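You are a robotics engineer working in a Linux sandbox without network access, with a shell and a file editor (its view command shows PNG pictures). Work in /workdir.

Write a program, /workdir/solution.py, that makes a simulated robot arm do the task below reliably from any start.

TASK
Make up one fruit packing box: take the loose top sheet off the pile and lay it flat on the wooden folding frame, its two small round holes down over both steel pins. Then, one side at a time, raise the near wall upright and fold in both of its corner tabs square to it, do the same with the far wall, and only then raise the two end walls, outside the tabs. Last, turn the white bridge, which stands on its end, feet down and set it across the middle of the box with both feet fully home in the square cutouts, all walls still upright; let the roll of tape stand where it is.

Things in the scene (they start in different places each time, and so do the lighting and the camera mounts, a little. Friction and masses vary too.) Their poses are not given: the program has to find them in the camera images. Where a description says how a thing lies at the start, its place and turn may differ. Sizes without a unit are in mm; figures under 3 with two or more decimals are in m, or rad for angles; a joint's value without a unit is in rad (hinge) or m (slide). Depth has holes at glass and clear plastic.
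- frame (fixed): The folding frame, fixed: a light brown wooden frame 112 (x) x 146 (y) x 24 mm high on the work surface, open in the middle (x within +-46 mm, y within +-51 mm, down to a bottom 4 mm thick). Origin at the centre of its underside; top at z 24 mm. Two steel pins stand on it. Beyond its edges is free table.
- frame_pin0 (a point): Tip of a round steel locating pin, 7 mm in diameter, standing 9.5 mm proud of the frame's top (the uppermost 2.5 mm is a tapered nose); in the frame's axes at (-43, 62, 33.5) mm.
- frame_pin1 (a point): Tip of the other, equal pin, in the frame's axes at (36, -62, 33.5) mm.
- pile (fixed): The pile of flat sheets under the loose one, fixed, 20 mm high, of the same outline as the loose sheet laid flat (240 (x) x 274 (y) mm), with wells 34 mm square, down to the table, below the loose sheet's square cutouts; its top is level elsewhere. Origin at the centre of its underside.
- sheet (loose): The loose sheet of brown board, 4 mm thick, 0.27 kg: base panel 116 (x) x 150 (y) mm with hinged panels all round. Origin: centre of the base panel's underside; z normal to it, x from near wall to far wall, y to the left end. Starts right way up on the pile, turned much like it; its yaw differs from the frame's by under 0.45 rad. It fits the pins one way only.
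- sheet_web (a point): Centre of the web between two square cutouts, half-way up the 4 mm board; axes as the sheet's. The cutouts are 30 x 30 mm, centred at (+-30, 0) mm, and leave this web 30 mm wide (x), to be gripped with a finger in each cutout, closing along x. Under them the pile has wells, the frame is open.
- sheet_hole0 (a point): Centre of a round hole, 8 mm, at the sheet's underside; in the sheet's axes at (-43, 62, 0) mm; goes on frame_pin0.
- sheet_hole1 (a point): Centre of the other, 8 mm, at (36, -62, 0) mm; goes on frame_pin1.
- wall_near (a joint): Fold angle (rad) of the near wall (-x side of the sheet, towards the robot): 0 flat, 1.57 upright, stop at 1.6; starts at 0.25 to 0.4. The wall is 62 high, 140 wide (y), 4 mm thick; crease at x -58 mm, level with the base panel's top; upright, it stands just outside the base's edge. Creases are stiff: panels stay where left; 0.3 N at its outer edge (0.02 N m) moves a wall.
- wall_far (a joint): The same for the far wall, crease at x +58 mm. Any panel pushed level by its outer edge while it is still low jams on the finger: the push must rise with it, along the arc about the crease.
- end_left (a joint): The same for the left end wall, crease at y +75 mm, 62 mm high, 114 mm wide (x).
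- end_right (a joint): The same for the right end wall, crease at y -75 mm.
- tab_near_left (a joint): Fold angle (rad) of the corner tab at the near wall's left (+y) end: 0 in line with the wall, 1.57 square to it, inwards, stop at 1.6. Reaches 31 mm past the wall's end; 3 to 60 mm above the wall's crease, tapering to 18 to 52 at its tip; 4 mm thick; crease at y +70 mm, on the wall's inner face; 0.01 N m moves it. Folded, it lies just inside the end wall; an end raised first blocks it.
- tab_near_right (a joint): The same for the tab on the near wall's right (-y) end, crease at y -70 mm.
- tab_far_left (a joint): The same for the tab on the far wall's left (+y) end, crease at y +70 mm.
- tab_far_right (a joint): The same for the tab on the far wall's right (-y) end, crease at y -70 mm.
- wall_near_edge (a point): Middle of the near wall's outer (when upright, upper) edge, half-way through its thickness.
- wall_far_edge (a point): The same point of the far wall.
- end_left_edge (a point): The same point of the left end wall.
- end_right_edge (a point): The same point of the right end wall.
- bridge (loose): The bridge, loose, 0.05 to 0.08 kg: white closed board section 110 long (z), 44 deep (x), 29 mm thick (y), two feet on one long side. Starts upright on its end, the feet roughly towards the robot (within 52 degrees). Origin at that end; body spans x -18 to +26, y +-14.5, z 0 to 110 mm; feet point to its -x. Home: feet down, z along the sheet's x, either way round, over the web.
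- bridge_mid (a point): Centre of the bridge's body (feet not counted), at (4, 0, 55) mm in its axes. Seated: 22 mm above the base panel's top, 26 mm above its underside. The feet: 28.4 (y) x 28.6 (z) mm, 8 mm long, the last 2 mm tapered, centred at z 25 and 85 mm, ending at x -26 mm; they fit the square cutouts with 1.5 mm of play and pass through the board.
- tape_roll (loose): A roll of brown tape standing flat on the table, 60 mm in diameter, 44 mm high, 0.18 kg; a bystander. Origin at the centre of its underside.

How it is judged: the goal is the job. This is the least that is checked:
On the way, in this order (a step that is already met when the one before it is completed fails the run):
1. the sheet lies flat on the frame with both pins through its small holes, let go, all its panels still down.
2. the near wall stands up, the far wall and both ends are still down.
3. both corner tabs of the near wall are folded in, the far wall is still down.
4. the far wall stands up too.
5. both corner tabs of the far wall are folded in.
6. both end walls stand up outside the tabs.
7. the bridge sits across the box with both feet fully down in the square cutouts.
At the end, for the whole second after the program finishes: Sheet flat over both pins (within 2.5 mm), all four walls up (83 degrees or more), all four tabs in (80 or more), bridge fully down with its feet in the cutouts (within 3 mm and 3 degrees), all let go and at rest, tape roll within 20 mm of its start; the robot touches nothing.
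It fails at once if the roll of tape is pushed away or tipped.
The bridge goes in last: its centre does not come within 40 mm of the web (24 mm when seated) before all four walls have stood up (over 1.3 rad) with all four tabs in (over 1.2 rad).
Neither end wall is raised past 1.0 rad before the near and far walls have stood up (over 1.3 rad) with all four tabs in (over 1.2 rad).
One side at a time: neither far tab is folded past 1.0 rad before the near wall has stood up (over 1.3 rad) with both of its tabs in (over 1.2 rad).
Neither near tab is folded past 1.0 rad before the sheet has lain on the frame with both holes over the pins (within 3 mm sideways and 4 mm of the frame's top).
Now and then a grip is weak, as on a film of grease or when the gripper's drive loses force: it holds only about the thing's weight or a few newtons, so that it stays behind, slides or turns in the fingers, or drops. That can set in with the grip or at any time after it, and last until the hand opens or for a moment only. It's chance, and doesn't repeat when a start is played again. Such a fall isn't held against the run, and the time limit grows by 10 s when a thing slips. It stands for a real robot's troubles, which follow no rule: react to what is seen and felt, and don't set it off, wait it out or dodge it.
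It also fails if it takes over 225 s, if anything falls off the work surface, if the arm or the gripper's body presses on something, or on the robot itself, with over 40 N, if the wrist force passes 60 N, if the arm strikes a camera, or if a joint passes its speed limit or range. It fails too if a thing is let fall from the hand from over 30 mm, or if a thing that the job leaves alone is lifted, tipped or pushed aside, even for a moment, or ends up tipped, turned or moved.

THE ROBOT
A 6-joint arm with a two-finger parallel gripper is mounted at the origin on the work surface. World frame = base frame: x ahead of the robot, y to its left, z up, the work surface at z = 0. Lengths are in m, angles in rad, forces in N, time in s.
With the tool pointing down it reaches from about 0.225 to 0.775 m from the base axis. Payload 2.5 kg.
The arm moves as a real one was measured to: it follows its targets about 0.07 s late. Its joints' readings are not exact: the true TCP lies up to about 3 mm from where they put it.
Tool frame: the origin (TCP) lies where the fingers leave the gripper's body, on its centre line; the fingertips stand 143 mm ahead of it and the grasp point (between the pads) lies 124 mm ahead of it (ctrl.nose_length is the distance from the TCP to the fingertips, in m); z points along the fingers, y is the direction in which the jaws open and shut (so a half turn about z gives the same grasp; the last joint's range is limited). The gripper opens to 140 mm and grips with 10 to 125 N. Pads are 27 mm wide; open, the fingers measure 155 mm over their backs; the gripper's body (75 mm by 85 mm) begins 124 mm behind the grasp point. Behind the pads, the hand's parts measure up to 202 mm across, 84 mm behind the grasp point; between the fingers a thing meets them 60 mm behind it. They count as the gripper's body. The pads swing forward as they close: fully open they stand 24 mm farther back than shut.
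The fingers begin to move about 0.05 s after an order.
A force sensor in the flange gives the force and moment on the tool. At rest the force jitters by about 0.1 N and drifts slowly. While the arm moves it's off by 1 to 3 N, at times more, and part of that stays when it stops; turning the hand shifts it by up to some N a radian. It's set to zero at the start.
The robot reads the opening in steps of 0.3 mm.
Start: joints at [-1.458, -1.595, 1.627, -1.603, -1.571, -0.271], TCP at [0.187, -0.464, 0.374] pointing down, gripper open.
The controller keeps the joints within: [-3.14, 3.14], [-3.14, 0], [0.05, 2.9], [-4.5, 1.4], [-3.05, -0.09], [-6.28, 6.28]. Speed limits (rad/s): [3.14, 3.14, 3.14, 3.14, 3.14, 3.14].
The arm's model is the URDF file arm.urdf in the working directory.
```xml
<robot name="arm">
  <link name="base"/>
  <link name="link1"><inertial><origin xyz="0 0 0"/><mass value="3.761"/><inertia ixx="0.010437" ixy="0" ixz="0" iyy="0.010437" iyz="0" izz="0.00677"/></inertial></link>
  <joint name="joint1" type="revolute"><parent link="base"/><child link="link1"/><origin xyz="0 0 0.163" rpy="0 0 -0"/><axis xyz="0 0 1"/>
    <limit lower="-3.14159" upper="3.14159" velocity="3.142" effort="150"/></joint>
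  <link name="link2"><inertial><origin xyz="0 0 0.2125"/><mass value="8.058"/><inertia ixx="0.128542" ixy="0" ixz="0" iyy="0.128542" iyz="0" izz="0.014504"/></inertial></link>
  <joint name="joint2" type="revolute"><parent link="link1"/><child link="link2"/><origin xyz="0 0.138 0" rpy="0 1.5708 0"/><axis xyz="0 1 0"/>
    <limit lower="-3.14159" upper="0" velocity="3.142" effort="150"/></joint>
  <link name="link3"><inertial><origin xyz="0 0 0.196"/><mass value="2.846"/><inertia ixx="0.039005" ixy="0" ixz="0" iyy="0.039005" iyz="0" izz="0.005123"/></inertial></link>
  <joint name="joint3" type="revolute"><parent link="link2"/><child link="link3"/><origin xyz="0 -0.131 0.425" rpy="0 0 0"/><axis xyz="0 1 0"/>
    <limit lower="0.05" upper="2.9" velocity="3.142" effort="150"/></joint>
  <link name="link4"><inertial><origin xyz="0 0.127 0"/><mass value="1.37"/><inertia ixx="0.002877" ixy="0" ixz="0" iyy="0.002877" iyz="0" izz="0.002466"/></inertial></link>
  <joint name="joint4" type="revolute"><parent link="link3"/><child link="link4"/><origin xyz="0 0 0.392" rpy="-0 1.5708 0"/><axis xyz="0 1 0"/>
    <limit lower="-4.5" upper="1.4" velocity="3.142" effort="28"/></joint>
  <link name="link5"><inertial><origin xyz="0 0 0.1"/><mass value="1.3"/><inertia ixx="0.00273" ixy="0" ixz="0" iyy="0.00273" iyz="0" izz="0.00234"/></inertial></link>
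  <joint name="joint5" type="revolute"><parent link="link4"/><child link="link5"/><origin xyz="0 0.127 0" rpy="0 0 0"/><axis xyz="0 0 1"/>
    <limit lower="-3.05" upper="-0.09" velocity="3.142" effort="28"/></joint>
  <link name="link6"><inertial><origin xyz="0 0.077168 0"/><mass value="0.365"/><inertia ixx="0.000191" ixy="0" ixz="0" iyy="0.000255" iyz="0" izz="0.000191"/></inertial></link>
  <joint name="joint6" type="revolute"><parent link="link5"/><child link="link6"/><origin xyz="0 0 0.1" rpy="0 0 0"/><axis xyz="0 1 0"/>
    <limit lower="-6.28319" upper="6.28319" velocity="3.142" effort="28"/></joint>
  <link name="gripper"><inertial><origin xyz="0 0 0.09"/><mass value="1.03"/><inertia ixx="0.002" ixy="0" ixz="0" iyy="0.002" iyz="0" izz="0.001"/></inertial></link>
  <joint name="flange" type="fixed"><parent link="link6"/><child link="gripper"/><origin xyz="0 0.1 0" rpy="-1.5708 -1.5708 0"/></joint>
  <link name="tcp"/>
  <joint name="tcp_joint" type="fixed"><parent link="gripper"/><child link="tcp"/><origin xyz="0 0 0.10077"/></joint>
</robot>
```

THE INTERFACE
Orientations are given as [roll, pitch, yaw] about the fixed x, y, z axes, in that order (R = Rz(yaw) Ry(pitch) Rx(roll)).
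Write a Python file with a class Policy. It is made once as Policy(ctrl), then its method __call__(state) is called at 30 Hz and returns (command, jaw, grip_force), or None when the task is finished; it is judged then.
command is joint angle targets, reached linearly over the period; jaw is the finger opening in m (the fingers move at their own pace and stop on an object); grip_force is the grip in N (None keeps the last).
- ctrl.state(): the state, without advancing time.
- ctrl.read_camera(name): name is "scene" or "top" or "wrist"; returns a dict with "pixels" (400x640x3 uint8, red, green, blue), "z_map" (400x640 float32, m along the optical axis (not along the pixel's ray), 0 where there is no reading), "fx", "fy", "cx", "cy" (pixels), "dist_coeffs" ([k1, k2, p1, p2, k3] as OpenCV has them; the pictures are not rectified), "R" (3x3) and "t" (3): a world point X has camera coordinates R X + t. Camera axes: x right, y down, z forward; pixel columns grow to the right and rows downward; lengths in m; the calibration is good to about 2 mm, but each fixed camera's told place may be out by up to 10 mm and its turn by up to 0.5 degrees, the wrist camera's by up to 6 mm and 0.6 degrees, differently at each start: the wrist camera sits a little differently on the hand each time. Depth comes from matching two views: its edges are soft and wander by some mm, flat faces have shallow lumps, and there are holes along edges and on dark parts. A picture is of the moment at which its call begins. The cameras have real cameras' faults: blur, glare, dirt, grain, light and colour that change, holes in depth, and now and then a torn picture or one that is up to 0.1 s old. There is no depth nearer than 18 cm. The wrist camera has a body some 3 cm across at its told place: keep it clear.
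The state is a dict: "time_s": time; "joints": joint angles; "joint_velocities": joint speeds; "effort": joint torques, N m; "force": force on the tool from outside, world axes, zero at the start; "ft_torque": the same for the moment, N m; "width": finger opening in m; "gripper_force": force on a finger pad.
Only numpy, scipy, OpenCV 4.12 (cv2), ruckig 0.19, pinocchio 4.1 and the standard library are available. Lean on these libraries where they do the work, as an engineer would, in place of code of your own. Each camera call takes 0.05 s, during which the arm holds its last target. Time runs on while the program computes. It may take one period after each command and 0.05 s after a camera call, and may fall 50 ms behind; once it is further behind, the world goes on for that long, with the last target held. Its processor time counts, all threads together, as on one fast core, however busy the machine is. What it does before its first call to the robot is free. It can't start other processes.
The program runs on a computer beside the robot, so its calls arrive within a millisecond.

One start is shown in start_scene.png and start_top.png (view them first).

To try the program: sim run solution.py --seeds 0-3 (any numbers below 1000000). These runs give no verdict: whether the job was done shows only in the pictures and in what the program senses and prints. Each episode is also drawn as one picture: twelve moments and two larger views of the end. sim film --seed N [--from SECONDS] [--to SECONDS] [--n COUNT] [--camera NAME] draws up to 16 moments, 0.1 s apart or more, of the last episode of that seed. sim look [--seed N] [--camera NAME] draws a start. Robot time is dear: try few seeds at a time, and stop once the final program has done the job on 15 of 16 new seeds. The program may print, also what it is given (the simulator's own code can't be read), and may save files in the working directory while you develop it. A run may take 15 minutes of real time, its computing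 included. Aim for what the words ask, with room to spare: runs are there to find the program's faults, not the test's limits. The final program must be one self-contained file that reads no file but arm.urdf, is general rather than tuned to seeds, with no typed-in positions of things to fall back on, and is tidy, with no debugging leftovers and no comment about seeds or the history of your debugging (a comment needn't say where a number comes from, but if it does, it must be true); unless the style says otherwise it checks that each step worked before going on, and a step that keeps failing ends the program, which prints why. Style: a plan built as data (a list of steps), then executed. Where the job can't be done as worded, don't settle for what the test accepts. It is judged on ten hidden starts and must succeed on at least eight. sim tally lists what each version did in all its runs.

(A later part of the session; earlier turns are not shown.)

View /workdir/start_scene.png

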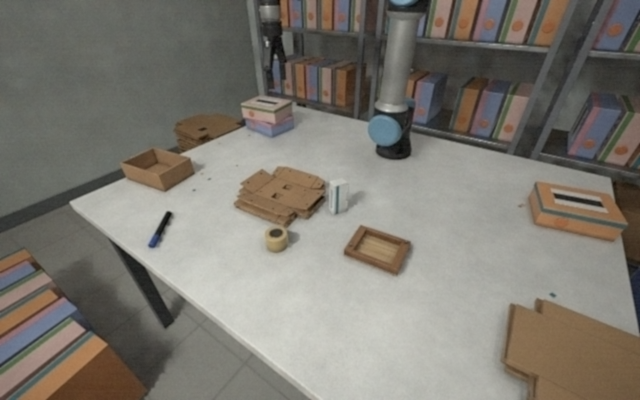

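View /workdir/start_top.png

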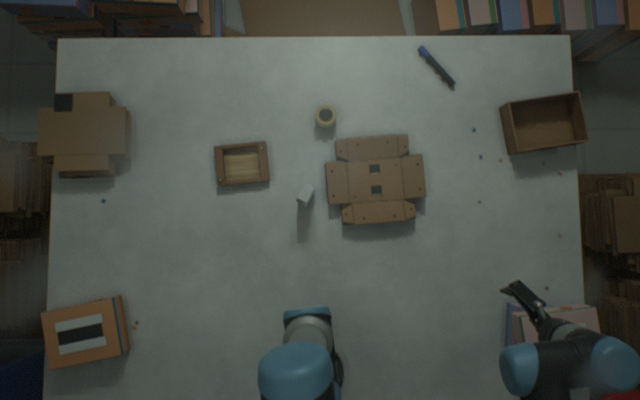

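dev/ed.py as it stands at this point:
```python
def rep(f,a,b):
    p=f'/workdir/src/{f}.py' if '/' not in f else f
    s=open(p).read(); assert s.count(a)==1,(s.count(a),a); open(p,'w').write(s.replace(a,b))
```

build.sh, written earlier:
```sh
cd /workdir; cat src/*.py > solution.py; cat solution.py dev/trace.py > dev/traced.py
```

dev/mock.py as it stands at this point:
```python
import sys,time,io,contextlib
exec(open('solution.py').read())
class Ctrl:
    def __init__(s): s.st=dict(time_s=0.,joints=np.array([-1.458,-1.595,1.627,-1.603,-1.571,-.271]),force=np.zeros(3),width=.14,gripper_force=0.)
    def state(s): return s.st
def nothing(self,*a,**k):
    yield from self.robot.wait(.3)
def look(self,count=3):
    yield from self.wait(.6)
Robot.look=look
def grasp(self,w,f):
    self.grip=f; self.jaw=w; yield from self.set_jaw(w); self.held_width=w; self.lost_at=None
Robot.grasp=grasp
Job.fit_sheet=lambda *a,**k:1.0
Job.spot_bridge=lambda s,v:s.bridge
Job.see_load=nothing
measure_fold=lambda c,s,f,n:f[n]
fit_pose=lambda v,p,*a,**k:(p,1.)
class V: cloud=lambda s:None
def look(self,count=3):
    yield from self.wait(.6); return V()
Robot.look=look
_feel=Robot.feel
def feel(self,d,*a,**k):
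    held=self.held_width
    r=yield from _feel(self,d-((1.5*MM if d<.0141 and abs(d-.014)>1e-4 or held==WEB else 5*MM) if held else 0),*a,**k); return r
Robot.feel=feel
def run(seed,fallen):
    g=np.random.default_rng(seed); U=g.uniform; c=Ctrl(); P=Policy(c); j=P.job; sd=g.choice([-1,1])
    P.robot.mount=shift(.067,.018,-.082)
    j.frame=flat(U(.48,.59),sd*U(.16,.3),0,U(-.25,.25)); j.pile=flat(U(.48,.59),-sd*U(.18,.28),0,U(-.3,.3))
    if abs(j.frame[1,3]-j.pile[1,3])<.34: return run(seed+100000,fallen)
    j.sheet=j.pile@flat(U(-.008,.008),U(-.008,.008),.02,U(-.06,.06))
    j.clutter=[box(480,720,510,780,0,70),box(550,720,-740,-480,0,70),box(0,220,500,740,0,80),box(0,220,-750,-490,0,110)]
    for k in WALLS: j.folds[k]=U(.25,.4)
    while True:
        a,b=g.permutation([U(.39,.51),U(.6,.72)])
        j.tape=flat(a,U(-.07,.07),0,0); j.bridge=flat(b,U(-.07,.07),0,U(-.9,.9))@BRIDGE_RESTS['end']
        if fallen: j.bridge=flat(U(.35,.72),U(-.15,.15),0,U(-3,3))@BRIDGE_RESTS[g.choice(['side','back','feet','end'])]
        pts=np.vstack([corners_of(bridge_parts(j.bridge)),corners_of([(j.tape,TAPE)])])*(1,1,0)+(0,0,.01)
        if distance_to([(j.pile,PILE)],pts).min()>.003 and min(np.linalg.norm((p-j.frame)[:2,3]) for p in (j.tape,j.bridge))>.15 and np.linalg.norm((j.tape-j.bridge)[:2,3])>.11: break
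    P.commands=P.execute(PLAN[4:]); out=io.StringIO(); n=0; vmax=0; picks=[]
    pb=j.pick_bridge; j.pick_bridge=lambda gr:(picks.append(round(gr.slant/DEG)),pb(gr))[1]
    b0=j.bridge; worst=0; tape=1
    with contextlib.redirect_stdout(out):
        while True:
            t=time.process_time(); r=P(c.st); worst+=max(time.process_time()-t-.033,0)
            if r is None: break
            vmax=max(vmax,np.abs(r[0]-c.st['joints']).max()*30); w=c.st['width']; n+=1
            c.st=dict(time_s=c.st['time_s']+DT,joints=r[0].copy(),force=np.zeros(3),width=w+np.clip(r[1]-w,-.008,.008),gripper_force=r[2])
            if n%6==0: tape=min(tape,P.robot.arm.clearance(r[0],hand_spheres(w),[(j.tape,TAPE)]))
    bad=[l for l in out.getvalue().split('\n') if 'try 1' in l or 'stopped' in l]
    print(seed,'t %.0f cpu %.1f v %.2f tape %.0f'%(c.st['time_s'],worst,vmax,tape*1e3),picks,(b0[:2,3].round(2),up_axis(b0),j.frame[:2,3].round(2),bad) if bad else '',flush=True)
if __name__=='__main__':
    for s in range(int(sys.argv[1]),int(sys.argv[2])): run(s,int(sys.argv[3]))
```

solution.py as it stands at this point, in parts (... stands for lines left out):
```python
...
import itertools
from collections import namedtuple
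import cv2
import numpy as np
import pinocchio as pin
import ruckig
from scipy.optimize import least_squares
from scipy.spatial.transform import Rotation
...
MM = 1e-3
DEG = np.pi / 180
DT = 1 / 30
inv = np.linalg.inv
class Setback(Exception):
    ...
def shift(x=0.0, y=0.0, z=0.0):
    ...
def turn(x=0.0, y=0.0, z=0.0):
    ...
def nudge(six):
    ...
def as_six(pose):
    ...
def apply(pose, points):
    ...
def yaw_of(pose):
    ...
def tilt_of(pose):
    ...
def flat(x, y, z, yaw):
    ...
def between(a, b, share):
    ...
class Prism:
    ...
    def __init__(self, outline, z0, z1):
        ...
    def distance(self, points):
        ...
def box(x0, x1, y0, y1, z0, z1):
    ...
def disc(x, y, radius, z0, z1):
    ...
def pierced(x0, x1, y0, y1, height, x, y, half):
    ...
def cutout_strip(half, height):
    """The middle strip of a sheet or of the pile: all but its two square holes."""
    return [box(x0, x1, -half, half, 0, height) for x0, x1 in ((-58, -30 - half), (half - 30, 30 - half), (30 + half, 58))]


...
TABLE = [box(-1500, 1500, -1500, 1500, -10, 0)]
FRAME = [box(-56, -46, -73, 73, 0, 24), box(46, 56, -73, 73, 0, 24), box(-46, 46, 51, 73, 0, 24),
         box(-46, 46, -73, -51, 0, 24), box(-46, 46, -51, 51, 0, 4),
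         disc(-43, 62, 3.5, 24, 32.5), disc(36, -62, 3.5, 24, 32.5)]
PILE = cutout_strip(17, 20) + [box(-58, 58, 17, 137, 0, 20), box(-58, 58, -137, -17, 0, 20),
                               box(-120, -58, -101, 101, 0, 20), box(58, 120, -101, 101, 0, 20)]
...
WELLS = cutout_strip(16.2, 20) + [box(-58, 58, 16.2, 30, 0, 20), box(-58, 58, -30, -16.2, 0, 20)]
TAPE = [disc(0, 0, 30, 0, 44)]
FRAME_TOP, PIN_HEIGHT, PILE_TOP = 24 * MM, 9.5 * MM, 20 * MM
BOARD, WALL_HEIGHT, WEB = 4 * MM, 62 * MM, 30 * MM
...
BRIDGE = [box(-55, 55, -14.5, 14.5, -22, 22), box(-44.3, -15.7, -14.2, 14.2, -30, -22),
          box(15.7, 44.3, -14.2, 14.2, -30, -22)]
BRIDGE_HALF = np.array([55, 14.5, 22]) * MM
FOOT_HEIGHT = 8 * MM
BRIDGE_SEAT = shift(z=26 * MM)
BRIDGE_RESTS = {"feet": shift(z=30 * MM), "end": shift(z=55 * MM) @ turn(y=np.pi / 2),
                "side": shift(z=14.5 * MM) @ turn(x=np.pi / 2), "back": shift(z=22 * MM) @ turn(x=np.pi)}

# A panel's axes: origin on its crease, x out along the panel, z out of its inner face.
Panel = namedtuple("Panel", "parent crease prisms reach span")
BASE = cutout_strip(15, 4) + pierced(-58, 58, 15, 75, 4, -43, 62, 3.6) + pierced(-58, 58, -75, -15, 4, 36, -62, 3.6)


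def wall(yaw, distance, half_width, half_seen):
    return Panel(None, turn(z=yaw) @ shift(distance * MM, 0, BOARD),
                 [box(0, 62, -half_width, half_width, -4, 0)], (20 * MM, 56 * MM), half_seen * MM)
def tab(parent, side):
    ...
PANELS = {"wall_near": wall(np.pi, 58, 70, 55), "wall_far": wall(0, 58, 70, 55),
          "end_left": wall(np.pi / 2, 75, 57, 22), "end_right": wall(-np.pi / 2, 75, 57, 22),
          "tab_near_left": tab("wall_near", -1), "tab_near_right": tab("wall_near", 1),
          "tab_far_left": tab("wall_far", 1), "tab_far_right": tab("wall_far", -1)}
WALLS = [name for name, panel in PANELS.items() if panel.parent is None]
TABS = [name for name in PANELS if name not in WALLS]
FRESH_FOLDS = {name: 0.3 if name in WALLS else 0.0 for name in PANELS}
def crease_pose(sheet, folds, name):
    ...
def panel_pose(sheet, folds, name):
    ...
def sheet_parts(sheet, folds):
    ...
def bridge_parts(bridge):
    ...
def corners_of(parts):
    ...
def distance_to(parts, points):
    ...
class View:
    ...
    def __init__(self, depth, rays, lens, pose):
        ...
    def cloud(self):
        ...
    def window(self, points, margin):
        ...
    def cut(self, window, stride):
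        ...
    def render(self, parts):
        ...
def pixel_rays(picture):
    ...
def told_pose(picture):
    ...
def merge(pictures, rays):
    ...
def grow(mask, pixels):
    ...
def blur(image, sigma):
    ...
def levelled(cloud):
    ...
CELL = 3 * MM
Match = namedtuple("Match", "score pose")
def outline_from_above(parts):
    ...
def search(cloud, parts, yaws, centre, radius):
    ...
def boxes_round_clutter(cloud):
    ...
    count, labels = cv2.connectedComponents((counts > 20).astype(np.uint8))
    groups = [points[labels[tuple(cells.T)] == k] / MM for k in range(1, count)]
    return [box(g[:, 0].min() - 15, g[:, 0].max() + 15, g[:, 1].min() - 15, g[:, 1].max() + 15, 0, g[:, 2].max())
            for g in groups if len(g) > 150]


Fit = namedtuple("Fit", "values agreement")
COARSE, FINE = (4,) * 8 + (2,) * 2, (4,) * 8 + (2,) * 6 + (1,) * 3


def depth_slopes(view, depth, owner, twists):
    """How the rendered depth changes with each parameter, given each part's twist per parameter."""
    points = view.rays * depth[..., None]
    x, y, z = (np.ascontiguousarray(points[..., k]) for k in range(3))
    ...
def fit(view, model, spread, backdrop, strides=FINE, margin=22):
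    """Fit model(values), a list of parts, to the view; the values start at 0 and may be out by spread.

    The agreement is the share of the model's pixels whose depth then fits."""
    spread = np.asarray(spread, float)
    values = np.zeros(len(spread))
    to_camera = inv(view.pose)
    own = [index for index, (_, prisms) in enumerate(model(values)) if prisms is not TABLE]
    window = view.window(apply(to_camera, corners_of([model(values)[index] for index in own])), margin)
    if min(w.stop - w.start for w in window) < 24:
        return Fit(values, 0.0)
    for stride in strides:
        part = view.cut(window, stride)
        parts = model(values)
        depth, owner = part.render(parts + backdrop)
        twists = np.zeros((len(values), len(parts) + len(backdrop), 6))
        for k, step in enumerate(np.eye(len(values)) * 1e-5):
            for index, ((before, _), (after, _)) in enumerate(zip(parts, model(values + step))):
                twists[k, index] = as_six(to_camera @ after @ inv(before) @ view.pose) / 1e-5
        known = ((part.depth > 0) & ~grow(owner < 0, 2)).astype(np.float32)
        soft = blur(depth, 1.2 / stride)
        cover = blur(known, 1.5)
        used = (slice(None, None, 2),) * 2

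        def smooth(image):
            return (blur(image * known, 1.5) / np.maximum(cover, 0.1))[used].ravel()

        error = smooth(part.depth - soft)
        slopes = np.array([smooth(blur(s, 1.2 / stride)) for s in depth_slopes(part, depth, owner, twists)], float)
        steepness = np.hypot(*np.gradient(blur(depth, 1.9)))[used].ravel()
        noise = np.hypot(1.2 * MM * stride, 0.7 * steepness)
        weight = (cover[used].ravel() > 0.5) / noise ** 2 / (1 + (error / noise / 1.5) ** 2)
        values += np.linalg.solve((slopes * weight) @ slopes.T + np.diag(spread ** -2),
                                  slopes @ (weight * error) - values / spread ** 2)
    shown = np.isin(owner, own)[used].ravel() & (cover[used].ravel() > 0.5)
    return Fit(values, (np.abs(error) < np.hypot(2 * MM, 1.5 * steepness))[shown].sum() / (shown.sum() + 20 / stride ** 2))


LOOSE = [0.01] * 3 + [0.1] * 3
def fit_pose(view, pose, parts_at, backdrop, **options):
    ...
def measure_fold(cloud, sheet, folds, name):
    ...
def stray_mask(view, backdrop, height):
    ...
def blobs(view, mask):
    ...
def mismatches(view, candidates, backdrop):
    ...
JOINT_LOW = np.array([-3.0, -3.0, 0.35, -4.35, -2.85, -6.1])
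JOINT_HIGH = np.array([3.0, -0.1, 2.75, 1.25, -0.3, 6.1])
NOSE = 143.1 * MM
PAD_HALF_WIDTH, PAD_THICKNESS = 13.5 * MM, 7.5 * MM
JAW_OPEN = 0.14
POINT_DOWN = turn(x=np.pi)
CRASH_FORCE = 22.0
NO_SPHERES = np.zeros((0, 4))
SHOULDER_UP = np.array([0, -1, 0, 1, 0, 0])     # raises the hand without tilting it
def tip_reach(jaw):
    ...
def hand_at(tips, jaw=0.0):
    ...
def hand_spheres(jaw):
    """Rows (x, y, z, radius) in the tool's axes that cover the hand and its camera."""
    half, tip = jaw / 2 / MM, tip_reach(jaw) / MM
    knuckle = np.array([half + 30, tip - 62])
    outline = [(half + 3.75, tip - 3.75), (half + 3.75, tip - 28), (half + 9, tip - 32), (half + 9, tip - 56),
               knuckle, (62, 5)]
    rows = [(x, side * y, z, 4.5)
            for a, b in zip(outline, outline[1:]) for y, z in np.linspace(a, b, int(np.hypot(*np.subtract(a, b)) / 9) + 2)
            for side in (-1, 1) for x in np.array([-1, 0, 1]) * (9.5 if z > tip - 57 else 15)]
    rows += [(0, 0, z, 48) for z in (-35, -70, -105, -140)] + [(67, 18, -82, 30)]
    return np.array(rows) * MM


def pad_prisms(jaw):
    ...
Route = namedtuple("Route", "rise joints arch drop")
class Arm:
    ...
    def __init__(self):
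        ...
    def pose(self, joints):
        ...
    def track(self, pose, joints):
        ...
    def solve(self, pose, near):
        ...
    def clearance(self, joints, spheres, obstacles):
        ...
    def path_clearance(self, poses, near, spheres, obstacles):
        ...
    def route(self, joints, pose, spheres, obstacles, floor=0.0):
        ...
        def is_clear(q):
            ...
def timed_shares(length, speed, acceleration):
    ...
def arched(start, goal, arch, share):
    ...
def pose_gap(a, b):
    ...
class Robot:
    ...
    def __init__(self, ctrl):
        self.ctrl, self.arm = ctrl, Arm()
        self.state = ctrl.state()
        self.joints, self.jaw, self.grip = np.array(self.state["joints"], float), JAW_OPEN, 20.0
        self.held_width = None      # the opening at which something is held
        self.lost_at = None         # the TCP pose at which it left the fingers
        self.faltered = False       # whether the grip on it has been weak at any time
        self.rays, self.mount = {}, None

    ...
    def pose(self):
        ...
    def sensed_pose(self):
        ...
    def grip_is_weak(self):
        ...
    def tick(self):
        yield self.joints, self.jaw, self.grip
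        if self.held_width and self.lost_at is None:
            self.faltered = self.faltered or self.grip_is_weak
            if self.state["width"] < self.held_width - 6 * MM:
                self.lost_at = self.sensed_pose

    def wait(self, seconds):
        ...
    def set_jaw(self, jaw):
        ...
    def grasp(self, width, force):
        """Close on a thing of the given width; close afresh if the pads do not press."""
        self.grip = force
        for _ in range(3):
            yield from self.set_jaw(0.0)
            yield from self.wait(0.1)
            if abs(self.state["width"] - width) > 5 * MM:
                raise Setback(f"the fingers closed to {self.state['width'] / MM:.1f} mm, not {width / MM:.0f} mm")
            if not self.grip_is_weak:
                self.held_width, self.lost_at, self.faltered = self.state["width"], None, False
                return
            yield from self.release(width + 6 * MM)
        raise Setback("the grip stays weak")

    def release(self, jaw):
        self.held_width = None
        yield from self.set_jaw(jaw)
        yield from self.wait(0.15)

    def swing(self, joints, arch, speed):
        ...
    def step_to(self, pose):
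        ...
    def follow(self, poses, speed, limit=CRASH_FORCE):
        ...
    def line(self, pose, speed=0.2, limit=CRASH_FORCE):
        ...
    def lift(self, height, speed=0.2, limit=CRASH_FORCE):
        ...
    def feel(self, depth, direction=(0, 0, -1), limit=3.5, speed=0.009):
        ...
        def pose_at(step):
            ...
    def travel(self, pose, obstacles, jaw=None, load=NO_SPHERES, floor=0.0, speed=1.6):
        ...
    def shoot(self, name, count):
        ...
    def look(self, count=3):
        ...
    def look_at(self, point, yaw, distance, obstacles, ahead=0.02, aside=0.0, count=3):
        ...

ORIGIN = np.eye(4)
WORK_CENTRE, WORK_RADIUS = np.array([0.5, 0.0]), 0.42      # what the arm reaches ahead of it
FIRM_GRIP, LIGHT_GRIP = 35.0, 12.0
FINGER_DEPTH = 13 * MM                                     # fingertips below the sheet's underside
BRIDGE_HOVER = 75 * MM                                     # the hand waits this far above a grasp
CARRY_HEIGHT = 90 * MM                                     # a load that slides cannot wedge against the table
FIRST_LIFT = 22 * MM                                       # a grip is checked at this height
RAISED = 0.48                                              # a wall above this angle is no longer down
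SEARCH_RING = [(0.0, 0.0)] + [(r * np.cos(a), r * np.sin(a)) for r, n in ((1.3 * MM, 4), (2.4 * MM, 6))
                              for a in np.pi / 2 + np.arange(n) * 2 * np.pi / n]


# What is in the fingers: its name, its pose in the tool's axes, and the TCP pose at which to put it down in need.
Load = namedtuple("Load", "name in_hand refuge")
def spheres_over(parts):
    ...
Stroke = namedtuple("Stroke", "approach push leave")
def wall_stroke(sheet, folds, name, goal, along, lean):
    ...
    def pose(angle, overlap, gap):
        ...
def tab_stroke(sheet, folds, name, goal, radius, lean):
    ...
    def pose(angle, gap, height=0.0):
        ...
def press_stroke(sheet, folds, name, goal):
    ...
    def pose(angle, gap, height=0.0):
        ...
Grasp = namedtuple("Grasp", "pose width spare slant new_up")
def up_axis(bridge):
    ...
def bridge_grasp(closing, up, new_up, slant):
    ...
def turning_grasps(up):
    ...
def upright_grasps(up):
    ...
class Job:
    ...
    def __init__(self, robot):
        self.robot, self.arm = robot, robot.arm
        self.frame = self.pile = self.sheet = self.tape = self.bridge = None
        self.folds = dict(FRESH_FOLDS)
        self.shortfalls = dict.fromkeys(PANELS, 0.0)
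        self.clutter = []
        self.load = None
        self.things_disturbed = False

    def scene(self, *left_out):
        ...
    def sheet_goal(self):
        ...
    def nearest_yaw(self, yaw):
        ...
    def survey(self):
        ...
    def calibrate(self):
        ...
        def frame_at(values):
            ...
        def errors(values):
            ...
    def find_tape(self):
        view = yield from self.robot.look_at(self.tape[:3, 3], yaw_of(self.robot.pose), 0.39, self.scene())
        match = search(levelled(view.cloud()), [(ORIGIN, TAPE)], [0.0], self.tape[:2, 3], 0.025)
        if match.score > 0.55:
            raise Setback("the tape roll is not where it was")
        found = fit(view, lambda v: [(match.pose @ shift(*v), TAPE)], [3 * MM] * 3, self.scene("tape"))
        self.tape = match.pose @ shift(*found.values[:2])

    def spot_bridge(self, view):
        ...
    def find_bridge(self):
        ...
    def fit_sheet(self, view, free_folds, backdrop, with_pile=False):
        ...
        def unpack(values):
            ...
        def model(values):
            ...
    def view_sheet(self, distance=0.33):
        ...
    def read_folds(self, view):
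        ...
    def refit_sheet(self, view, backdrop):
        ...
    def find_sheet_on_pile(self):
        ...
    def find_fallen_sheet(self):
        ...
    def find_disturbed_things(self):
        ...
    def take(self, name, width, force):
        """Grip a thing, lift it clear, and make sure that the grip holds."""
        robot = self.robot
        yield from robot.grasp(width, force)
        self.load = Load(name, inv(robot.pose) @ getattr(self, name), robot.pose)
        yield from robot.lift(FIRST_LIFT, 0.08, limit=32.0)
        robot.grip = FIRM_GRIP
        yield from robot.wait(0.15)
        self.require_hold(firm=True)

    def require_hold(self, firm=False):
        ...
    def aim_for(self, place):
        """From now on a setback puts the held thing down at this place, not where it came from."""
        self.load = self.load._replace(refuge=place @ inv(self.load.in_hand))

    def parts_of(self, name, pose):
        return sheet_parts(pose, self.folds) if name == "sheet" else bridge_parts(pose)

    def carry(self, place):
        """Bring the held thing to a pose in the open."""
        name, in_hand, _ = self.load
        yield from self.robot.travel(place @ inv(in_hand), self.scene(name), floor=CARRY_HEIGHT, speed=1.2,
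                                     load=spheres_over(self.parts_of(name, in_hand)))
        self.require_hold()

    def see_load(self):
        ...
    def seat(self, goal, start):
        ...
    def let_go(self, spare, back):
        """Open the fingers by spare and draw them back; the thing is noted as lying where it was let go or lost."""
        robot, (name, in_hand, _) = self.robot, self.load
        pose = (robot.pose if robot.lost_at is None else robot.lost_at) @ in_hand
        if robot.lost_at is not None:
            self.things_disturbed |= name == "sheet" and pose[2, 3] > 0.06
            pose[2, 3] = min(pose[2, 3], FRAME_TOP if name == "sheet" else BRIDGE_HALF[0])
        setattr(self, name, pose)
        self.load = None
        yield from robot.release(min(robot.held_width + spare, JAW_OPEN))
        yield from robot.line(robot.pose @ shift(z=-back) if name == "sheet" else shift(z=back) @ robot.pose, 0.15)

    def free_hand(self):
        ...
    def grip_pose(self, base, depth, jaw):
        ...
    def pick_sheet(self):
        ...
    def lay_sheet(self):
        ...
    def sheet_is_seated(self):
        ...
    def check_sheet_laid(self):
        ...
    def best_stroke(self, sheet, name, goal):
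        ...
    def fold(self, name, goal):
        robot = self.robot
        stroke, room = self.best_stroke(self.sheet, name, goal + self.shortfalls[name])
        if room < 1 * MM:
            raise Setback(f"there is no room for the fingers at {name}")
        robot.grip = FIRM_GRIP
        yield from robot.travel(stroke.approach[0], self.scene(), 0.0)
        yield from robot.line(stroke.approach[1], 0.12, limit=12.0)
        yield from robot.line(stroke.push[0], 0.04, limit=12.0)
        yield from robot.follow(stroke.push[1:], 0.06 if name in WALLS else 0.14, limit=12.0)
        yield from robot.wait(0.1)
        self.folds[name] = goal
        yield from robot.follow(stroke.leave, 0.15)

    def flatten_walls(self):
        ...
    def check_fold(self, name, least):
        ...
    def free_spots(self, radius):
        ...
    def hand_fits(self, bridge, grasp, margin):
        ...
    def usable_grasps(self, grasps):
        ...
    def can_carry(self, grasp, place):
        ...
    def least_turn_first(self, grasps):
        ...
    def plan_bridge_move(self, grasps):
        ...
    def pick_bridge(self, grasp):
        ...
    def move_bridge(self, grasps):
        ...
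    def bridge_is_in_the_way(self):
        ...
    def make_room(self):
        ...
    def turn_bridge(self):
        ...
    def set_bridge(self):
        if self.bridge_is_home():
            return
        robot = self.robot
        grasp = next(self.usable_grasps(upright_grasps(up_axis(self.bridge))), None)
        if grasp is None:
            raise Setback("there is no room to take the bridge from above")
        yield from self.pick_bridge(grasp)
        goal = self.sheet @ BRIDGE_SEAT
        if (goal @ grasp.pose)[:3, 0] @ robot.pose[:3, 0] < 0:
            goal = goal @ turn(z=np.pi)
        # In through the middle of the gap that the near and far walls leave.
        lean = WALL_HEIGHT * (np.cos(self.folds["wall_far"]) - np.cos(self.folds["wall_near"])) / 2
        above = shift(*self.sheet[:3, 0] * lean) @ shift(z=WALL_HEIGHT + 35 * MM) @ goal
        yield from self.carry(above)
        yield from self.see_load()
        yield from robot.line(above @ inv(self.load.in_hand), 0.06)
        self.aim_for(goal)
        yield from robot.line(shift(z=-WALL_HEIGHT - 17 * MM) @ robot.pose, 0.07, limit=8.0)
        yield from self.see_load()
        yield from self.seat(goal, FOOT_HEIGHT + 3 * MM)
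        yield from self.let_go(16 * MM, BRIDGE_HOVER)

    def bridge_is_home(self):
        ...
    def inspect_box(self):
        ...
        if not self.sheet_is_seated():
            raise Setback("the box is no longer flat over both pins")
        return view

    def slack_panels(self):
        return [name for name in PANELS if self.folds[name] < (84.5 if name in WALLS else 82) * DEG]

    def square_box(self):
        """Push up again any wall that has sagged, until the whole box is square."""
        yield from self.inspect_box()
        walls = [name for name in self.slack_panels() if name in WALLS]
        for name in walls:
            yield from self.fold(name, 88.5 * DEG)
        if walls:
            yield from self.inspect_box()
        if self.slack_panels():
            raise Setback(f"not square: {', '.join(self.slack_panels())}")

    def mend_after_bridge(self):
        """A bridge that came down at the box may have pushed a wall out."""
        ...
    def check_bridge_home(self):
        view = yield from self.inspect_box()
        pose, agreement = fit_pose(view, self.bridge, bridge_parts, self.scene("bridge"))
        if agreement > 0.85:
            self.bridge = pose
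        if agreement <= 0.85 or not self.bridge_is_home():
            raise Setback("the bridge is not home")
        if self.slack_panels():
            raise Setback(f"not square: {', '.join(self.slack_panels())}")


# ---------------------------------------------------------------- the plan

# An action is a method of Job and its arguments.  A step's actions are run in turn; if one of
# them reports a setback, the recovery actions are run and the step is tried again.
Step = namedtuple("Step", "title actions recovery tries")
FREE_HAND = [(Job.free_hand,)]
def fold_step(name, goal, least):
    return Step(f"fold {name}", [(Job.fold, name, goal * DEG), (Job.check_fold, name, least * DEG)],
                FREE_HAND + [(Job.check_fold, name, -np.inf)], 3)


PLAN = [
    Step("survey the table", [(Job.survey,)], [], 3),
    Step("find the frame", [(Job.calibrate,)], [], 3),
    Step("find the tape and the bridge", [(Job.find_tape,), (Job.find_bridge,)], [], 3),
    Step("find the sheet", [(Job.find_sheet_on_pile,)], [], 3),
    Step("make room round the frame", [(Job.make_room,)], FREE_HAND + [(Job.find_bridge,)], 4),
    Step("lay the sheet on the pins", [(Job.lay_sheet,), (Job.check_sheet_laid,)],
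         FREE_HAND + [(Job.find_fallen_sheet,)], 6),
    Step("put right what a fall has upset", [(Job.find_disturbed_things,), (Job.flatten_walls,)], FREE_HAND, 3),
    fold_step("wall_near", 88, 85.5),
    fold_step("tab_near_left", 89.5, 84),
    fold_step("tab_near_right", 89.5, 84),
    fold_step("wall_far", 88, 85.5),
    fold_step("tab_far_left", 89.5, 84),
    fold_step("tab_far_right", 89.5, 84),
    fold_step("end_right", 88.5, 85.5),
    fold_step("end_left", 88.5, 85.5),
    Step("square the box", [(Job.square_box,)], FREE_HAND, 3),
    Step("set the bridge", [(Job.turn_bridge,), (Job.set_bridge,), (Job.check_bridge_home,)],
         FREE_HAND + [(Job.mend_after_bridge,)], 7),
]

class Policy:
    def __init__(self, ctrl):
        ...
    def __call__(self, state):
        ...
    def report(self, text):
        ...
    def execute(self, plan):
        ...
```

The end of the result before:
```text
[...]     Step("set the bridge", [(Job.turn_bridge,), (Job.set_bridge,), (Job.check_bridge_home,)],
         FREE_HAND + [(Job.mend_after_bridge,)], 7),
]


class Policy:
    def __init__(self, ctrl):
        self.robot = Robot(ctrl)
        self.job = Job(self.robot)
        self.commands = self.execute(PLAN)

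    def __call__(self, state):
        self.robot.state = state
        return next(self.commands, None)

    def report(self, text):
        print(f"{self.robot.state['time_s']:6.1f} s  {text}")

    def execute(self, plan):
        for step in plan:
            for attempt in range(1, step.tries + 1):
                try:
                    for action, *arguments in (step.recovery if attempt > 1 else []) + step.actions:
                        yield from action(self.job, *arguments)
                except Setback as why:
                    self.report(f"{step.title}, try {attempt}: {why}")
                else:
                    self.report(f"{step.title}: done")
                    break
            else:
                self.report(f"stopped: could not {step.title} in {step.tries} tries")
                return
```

```bash
cd /workdir; python3 - <<'E'
import sys,re; sys.path.insert(0,'dev')
from ed import rep
rep('50_job','''    def carry(self, place):
        """Bring the held thing to a pose in the open."""''','''    def carry(self, place, floor=CARRY_HEIGHT):
        """Bring the held thing to a pose in the open, keeping it above the height floor on the way across."""''')
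rep('50_job','floor=CARRY_HEIGHT, speed=1.2','floor=floor, speed=1.2')
rep('50_job','''        above = shift(*self.sheet[:3, 0] * lean) @ shift(z=WALL_HEIGHT + 35 * MM) @ goal
        yield from self.carry(above)
''','''        entry = shift(*self.sheet[:3, 0] * lean) @ goal
        above = shift(z=WALL_HEIGHT + 30 * MM) @ entry
        yield from self.carry(above, floor=OVER_BOX_HEIGHT)
''')
rep('50_job','robot.line(shift(z=-WALL_HEIGHT - 17 * MM) @ robot.pose, 0.07,','robot.line(shift(z=FOOT_HEIGHT + 10 * MM) @ entry @ inv(self.load.in_hand), 0.07,')
rep('50_job','FIRST_LIFT = ','OVER_BOX_HEIGHT = 150 * MM                                 # nor against the tops of the walls\nFIRST_LIFT = ')
rep('50_job','''        yield from robot.line(robot.pose @ shift(z=-back) if name == "sheet" else shift(z=back) @ robot.pose, 0.15)''','''        clear = robot.pose @ shift(z=-back) if name == "sheet" else shift(z=back) @ robot.pose
        yield from robot.line(clear, 0.15, limit=45.0)''')
rep('50_job','''        self.tape = match.pose @ shift(*found.values[:2])
''','''        self.tape = match.pose @ shift(*found.values[:2])
        self.tape_places.append(self.tape[:2, 3])
''')
rep('50_job','''        self.clutter = []
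''','''        self.clutter, self.tape_places = [], []
''')
rep('50_job','''            raise Setback(f"not square: {', '.join(self.slack_panels())}")


''' if False else '''            raise Setback("the bridge is not home")
        if self.slack_panels():
            raise Setback(f"not square: {', '.join(self.slack_panels())}")
''','''            raise Setback("the bridge is not home")
        self.require_square()

    def summary(self):
        """The finished box, as last measured."""
        sheet, bridge = inv(self.sheet_goal) @ self.sheet, inv(self.sheet @ BRIDGE_SEAT) @ self.bridge
        walls, tabs = (min(self.folds[name] for name in names) / DEG for names in (WALLS, TABS))
        misses = sheet[:3, 3], bridge[:3, 3], self.tape_places[-1] - self.tape_places[0]
        return ("walls at least {:.1f} and tabs {:.1f} degrees; sheet {:.1f} mm, bridge {:.1f} mm and tape {:.1f} mm "
                "from their places").format(walls, tabs, *(np.linalg.norm(miss) / MM for miss in misses))
''')
rep('50_job','''        if self.slack_panels():
            raise Setback(f"not square: {', '.join(self.slack_panels())}")
''','''        self.require_square()
''')
rep('50_job','''    def square_box(''','''    def require_square(self):
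        if self.slack_panels():
            raise Setback(f"not square: {', '.join(self.slack_panels())}")

    def square_box(''')
rep('60_plan','''(Job.mend_after_bridge,)], 7),
''','''(Job.mend_after_bridge,)], 7),
    Step("see that the tape has stayed put", [(Job.find_tape,)], [], 2),
''')
rep('60_plan','''tries")
                return
''','''tries")
                return
        self.report(f"finished: {self.job.summary()}; weak grips felt: {self.robot.weak_grips}")
''')
rep('40_robot','''            self.faltered = self.faltered or self.grip_is_weak
''','''            if self.grip_is_weak and not self.faltered:
                self.faltered = True
                self.weak_grips += 1
''')
rep('40_robot','''        self.rays, self.mount''','''        self.weak_grips = 0
        self.rays, self.mount''')
rep('40_robot','''            yield from self.release(width + 6 * MM)
''','''            self.weak_grips += 1
            yield from self.release(width + 6 * MM)
''')
rep('40_robot','''    def release(''','''    def tighten(self, force):
        """Raise the grip; it is not judged while the force builds up."""
        width, self.held_width, self.grip = self.held_width, None, force
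        yield from self.wait(0.15)
        self.held_width = width
        yield from self.tick()

    def release(''')
rep('50_job','''        robot.grip = FIRM_GRIP
        yield from robot.wait(0.15)
''','''        if force < FIRM_GRIP:
            yield from robot.tighten(FIRM_GRIP)
''')
rep('40_robot','''        self.rays, self.mount = {}, None
''','''        self.rays = {}
        self.mount = None           # the wrist camera's pose in the tool's axes
''')
rep('20_shapes','''    return [box(x0, x1, -half, half, 0, height) for x0, x1 in ((-58, -30 - half), (half - 30, 30 - half), (30 + half, 58))]''','''    spans = (-58, -30 - half), (half - 30, 30 - half), (30 + half, 58)
    return [box(x0, x1, -half, half, 0, height) for x0, x1 in spans]''')
rep('30_vision','''    return Fit(values, (np.abs(error) < np.hypot(2 * MM, 1.5 * steepness))[shown].sum() / (shown.sum() + 20 / stride ** 2))''','''    fitting = np.abs(error) < np.hypot(2 * MM, 1.5 * steepness)
    return Fit(values, fitting[shown].sum() / (shown.sum() + 20 / stride ** 2))''')
rep('30_vision','''COARSE, FINE =''','''# The pixel stride of each round of a fit.
COARSE, FINE =''')
rep('20_shapes',"# A panel's axes: origin on its crease, x out along the panel, z out of its inner face.","# A panel's axes: origin on its crease, x out along the panel, z out of its inner face.\n# Its angle is read off the patch of that face with x in reach and y within span.")
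rep('/workdir/dev/mock.py','P.commands=P.execute(PLAN[4:])','j.tape_places=[j.tape[:2,3]]; P.commands=P.execute(PLAN[4:-1])')
E
sh build.sh; awk 'length>120{print FILENAME": "FNR": "length}' solution.py; wc -l solution.py; python3 - <<'E'
import re,collections
s=open('/workdir/solution.py').read(); c=collections.Counter(re.findall(r'[A-Za-z_]\w*',s))
print([n for n in re.findall(r'(?:def|class) (\w+)',s)+re.findall(r'\b[A-Z_]{3,}\b',s) if c[n]==1])
E
export OMP_NUM_THREADS=1; rm data/mock*; for a in "400 420 0" "420 440 0" "440 460 0" "460 480 1"; do python3 dev/mock.py $a > "data/mock_${a// /_}.txt" 2>&1 & done; wait; cat data/mock_* | awk '/try|stopp|Err/ || $5>3 || $9<6'; cat data/mock_* | wc -l
```

```text
solution.py: 478: 122
1550 solution.py
['Policy', '__call__', 'CC_STAT_AREA']
80
```

```bash
cd /workdir; wc -l src/*; sed -n 478p solution.py; grep -oE '^\s*def \w+' solution.py | sort | uniq -d; python3 - <<'E'
import sys; sys.path.insert(0,'dev')
from ed import rep
rep('40_robot','''            for a, b in zip(outline, outline[1:]) for y, z in np.linspace(a, b, int(np.hypot(*np.subtract(a, b)) / 9) + 2)
''','''            for a, b in zip(outline, outline[1:])
            for y, z in np.linspace(a, b, int(np.hypot(*np.subtract(a, b)) / 9) + 2)
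''')
E
sh build.sh; sim run solution.py --seeds 100-107 > data/f1.txt; grep -E '^seed.*(ran|stopped)|peaks|try|stopped|finished|Error' data/f1.txt
```

```text
   74 src/10_head.py
  114 src/20_shapes.py
  259 src/30_vision.py
  335 src/40_robot.py
  703 src/50_job.py
   65 src/60_plan.py
 1550 total
            for a, b in zip(outline, outline[1:]) for y, z in np.linspace(a, b, int(np.hypot(*np.subtract(a, b)) / 9) + 2)
    def __init__
    def pose
seed 100: ran (143.47 s, 6.83 s of it while the program computed)
  peaks (forces smoothed over 0.04 s; joint_speed as a share of its limit): {'wrist_N': 19.8, 'joint_speed': 0.72}
      97.4 s  set the bridge, try 1: the grip on the bridge has gone weak
     120.4 s  set the bridge, try 2: the grip on the bridge has gone weak
     142.1 s  finished: walls at least 88.2 and tabs 88.5 degrees; sheet 0.3 mm, bridge 1.1 mm and tape 0.1 mm from their places; weak grips felt: 2
seed 101: ran (144.98 s, 6.28 s of it while the program computed)
  peaks (forces smoothed over 0.04 s; joint_speed as a share of its limit): {'wrist_N': 18.56, 'joint_speed': 0.72}
     143.6 s  finished: walls at least 88.3 and tabs 89.4 degrees; sheet 0.4 mm, bridge 0.4 mm and tape 0.4 mm from their places; weak grips felt: 0
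seed 102: ran (130.32 s, 6.3 s of it while the program computed)
  peaks (forces smoothed over 0.04 s; joint_speed as a share of its limit): {'wrist_N': 22.28, 'joint_speed': 0.72}
     129.0 s  finished: walls at least 88.9 and tabs 88.5 degrees; sheet 0.3 mm, bridge 0.5 mm and tape 0.1 mm from their places; weak grips felt: 0
seed 103: ran (139.07 s, 5.62 s of it while the program computed)
  peaks (forces smoothed over 0.04 s; joint_speed as a share of its limit): {'wrist_N': 13.32, 'joint_speed': 0.72}
     137.7 s  finished: walls at least 87.4 and tabs 88.7 degrees; sheet 0.7 mm, bridge 0.3 mm and tape 0.2 mm from their places; weak grips felt: 1
seed 104: ran (125.34 s, 5.76 s of it while the program computed)
  peaks (forces smoothed over 0.04 s; joint_speed as a share of its limit): {'wrist_N': 14.7, 'joint_speed': 0.72}
     124.0 s  finished: walls at least 88.3 and tabs 88.3 degrees; sheet 0.4 mm, bridge 0.2 mm and tape 0.6 mm from their places; weak grips felt: 0
seed 105: ran (134.97 s, 6.08 s of it while the program computed)
  peaks (forces smoothed over 0.04 s; joint_speed as a share of its limit): {'wrist_N': 23.69, 'joint_speed': 0.72}
     112.0 s  set the bridge, try 1: the grip on the bridge has gone weak
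     133.7 s  finished: walls at least 88.0 and tabs 87.4 degrees; sheet 0.3 mm, bridge 0.5 mm and tape 0.6 mm from their places; weak grips felt: 1
seed 106: ran (140.97 s, 6.11 s of it while the program computed)
  peaks (forces smoothed over 0.04 s; joint_speed as a share of its limit): {'wrist_N': 13.51, 'joint_speed': 0.72}
     118.4 s  set the bridge, try 1: the grip on the bridge has gone weak
     139.7 s  finished: walls at least 87.9 and tabs 87.6 degrees; sheet 0.4 mm, bridge 0.6 mm and tape 0.2 mm from their places; weak grips felt: 1
seed 107: ran (139.4 s, 6.3 s of it while the program computed)
  peaks (forces smoothed over 0.04 s; joint_speed as a share of its limit): {'wrist_N': 11.12, 'joint_speed': 0.72}
     101.2 s  set the bridge, try 1: the grip on the bridge has gone weak
     138.1 s  finished: walls at least 88.4 and tabs 88.2 degrees; sheet 0.3 mm, bridge 0.6 mm and tape 0.2 mm from their places; weak grips felt: 1
```

```bash
cd /workdir; sim run solution.py --seeds 108-115 > data/f2.txt; grep -E '^seed.*(ran|stopped)|peaks|try|stopped|finished|Error' data/f2.txt; grep -hB1 'make room' data/f1.txt data/f2.txt | awk '/find the sheet/{t=$1} /make room/{printf "%.0f ", $1-t}'; python3 - <<'E'
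import cv2,re,numpy as np
fs=re.findall(r'picture: (\S+)',open('data/f1.txt').read()+open('data/f2.txt').read())
I=[]
for f in fs:
    a=cv2.imread(f)[675:]; w=cv2.resize(a[:,:600],(266,200)); t=cv2.resize(a[110:330,730:1080],(318,200))
    I.append(np.hstack([(255*(x/255.)**.6).astype('u1') for x in (w,t)]))
while len(I)%3: I.append(I[0]*0)
cv2.imwrite('m.png',np.vstack([np.hstack(I[i:i+3]) for i in range(0,len(I),3)]))
E
```

View /workdir/m.png

```text
seed 108: ran (129.04 s, 5.39 s of it while the program computed)
  peaks (forces smoothed over 0.04 s; joint_speed as a share of its limit): {'wrist_N': 24.45, 'joint_speed': 0.72}
     127.7 s  finished: walls at least 89.2 and tabs 89.2 degrees; sheet 0.6 mm, bridge 0.6 mm and tape 0.1 mm from their places; weak grips felt: 0
seed 109: ran (132.82 s, 6.17 s of it while the program computed)
  peaks (forces smoothed over 0.04 s; joint_speed as a share of its limit): {'wrist_N': 16.85, 'joint_speed': 0.72}
     131.5 s  finished: walls at least 88.5 and tabs 89.0 degrees; sheet 0.4 mm, bridge 0.6 mm and tape 0.3 mm from their places; weak grips felt: 0
seed 110: ran (131.97 s, 5.62 s of it while the program computed)
  peaks (forces smoothed over 0.04 s; joint_speed as a share of its limit): {'wrist_N': 14.34, 'joint_speed': 0.72}
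     130.7 s  finished: walls at least 88.4 and tabs 88.9 degrees; sheet 0.5 mm, bridge 0.7 mm and tape 0.7 mm from their places; weak grips felt: 0
seed 111: ran (125.46 s, 6.14 s of it while the program computed)
  peaks (forces smoothed over 0.04 s; joint_speed as a share of its limit): {'wrist_N': 20.8, 'joint_speed': 0.72}
     124.1 s  finished: walls at least 87.4 and tabs 87.7 degrees; sheet 0.3 mm, bridge 0.6 mm and tape 0.7 mm from their places; weak grips felt: 0
seed 112: ran (126.05 s, 5.53 s of it while the program computed)
  peaks (forces smoothed over 0.04 s; joint_speed as a share of its limit): {'wrist_N': 10.82, 'joint_speed': 0.72}
     124.8 s  finished: walls at least 88.1 and tabs 88.4 degrees; sheet 0.3 mm, bridge 0.5 mm and tape 0.7 mm from their places; weak grips felt: 0
seed 113: ran (124.82 s, 5.38 s of it while the program computed)
  peaks (forces smoothed over 0.04 s; joint_speed as a share of its limit): {'wrist_N': 21.11, 'joint_speed': 0.72}
     123.5 s  finished: walls at least 88.0 and tabs 88.0 degrees; sheet 0.3 mm, bridge 0.3 mm and tape 0.2 mm from their places; weak grips felt: 1
seed 114: ran (133.17 s, 5.35 s of it while the program computed)
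  peaks (forces smoothed over 0.04 s; joint_speed as a share of its limit): {'wrist_N': 14.3, 'joint_speed': 0.72}
     131.9 s  finished: walls at least 87.6 and tabs 88.4 degrees; sheet 0.5 mm, bridge 0.7 mm and tape 0.2 mm from their places; weak grips felt: 1
seed 115: ran (136.47 s, 5.26 s of it while the program computed)
  peaks (forces smoothed over 0.04 s; joint_speed as a share of its limit): {'wrist_N': 12.7, 'joint_speed': 0.72}
     135.2 s  finished: walls at least 88.1 and tabs 88.7 degrees; sheet 0.4 mm, bridge 0.8 mm and tape 0.6 mm from their places; weak grips felt: 0
0 0 0 0 0 0 0 0 0 0 0 0 0 0 0 0
```

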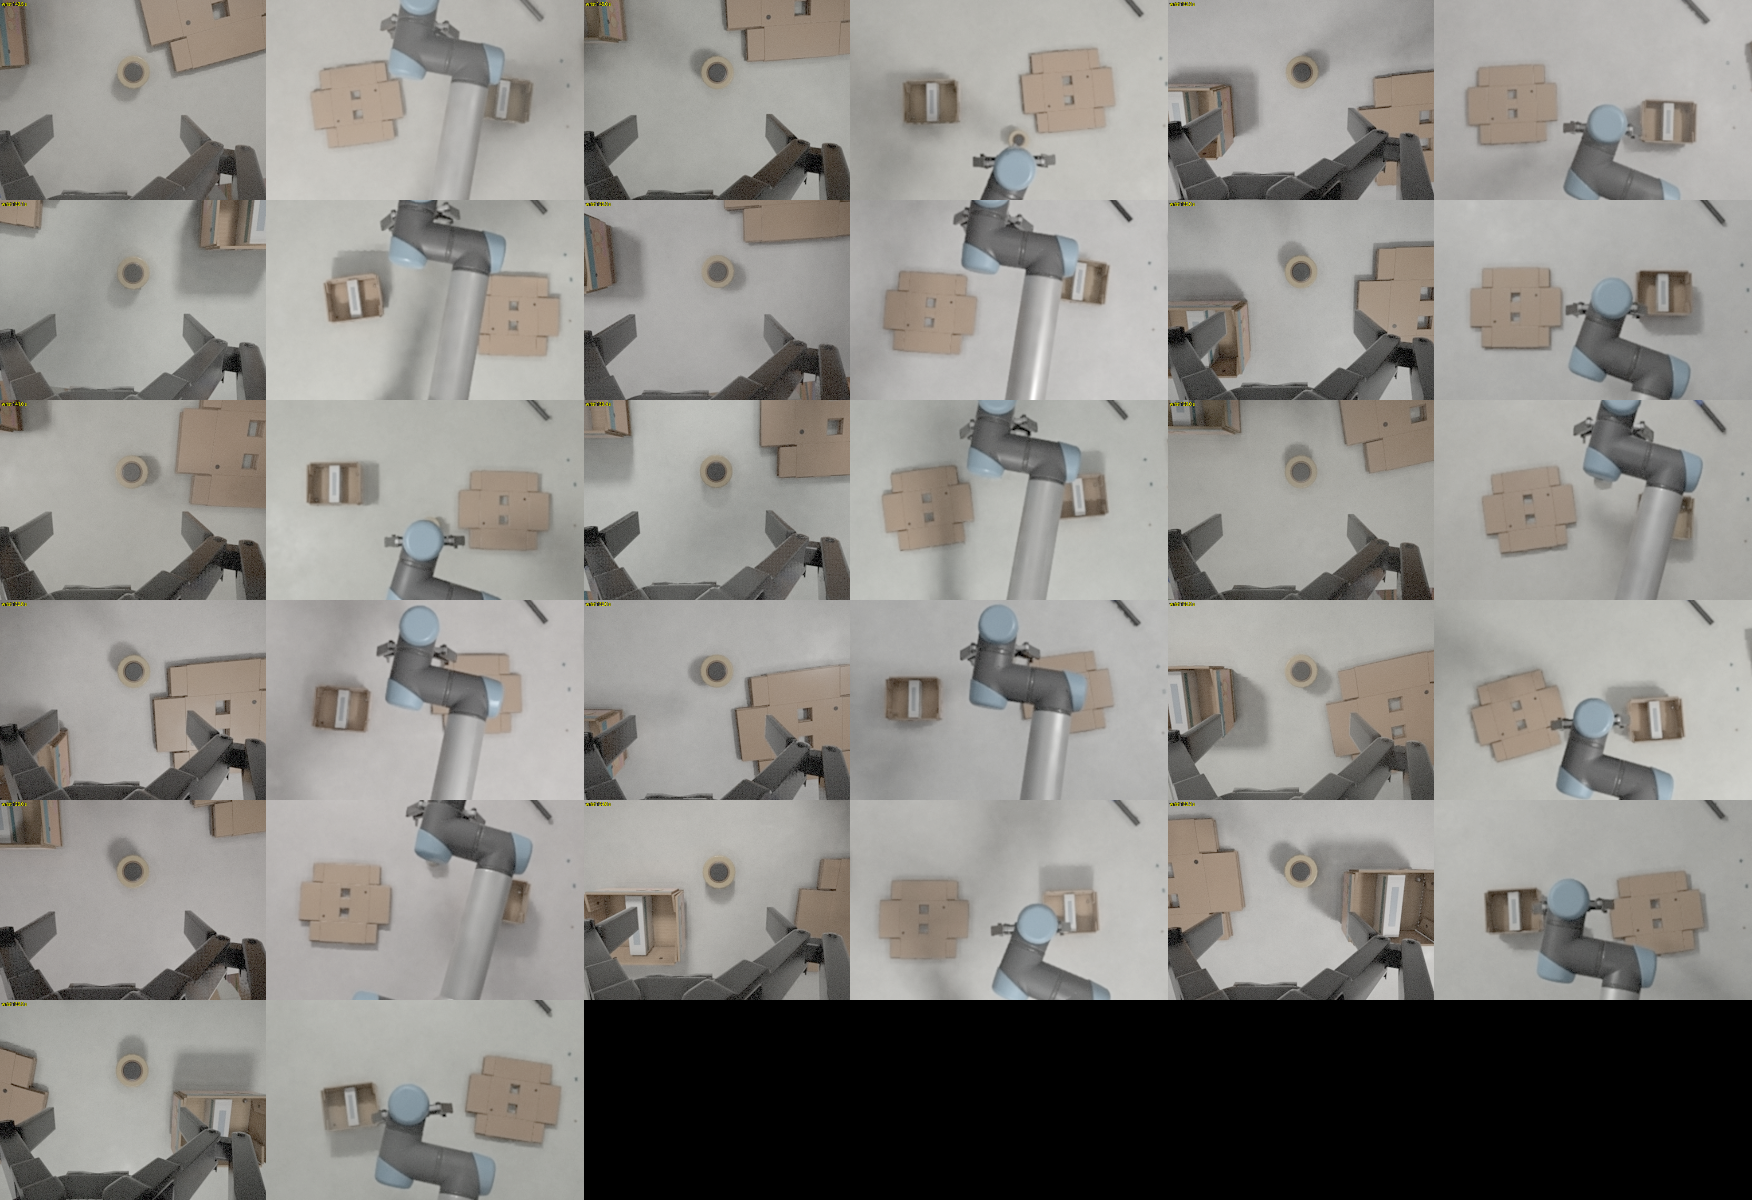

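```bash
cd /workdir; sim tally solution.py | tail -8; grep -niE 'seed|pickle|debug|open\(' solution.py; grep -n 'print(' solution.py; cat src/*.py | cmp - solution.py && echo same
```

```text
version 8, dev/traced.py: 1 runs, on seeds 7; peak wrist force 24 N, highest fall 0 mm, largest shift of a thing to be left alone 0 mm
version 9, dev/drop.py: 2 runs, on seeds 8-9; peak wrist force 18 N, highest fall 74 mm, largest shift of a thing to be left alone 2 mm
version 10, dev/traced.py: 6 runs, on seeds 10-15; peak wrist force 19 N, highest fall 0 mm, largest shift of a thing to be left alone 0 mm
version 11, dev/drop.py: 1 runs, on seeds 9; peak wrist force 12 N, highest fall 30 mm, largest shift of a thing to be left alone 0 mm
version 12, dev/drop.py: 1 runs, on seeds 16; peak wrist force 60 N, highest fall 68 mm, largest shift of a thing to be left alone 0 mm
version 13, dev/drop.py: 2 runs, on seeds 16-17; peak wrist force 55 N, highest fall 29 mm, largest shift of a thing to be left alone 0 mm
version 14, dev/drop.py: 1 runs, on seeds 16; peak wrist force 40 N, highest fall 73 mm, largest shift of a thing to be left alone 0 mm
version 15, solution.py as it stands: 16 runs, on seeds 100-115; peak wrist force 24 N, highest fall 0 mm, largest shift of a thing to be left alone 0 mm
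519:        seed = np.array([np.arctan2(pose[1, 3], pose[0, 3]) - 0.25, -1.4, 1.8, -1.97, -np.pi / 2, 0])
520:        twist = (inv(self.pose(seed)) @ pose)[:2, :2]
521:        seed[5] = np.arctan2(twist[1, 0] - twist[0, 1], twist.trace())
522:        joints = self.track(pose, seed)
1535:        print(f"{self.robot.state['time_s']:6.1f} s  {text}")
same
```

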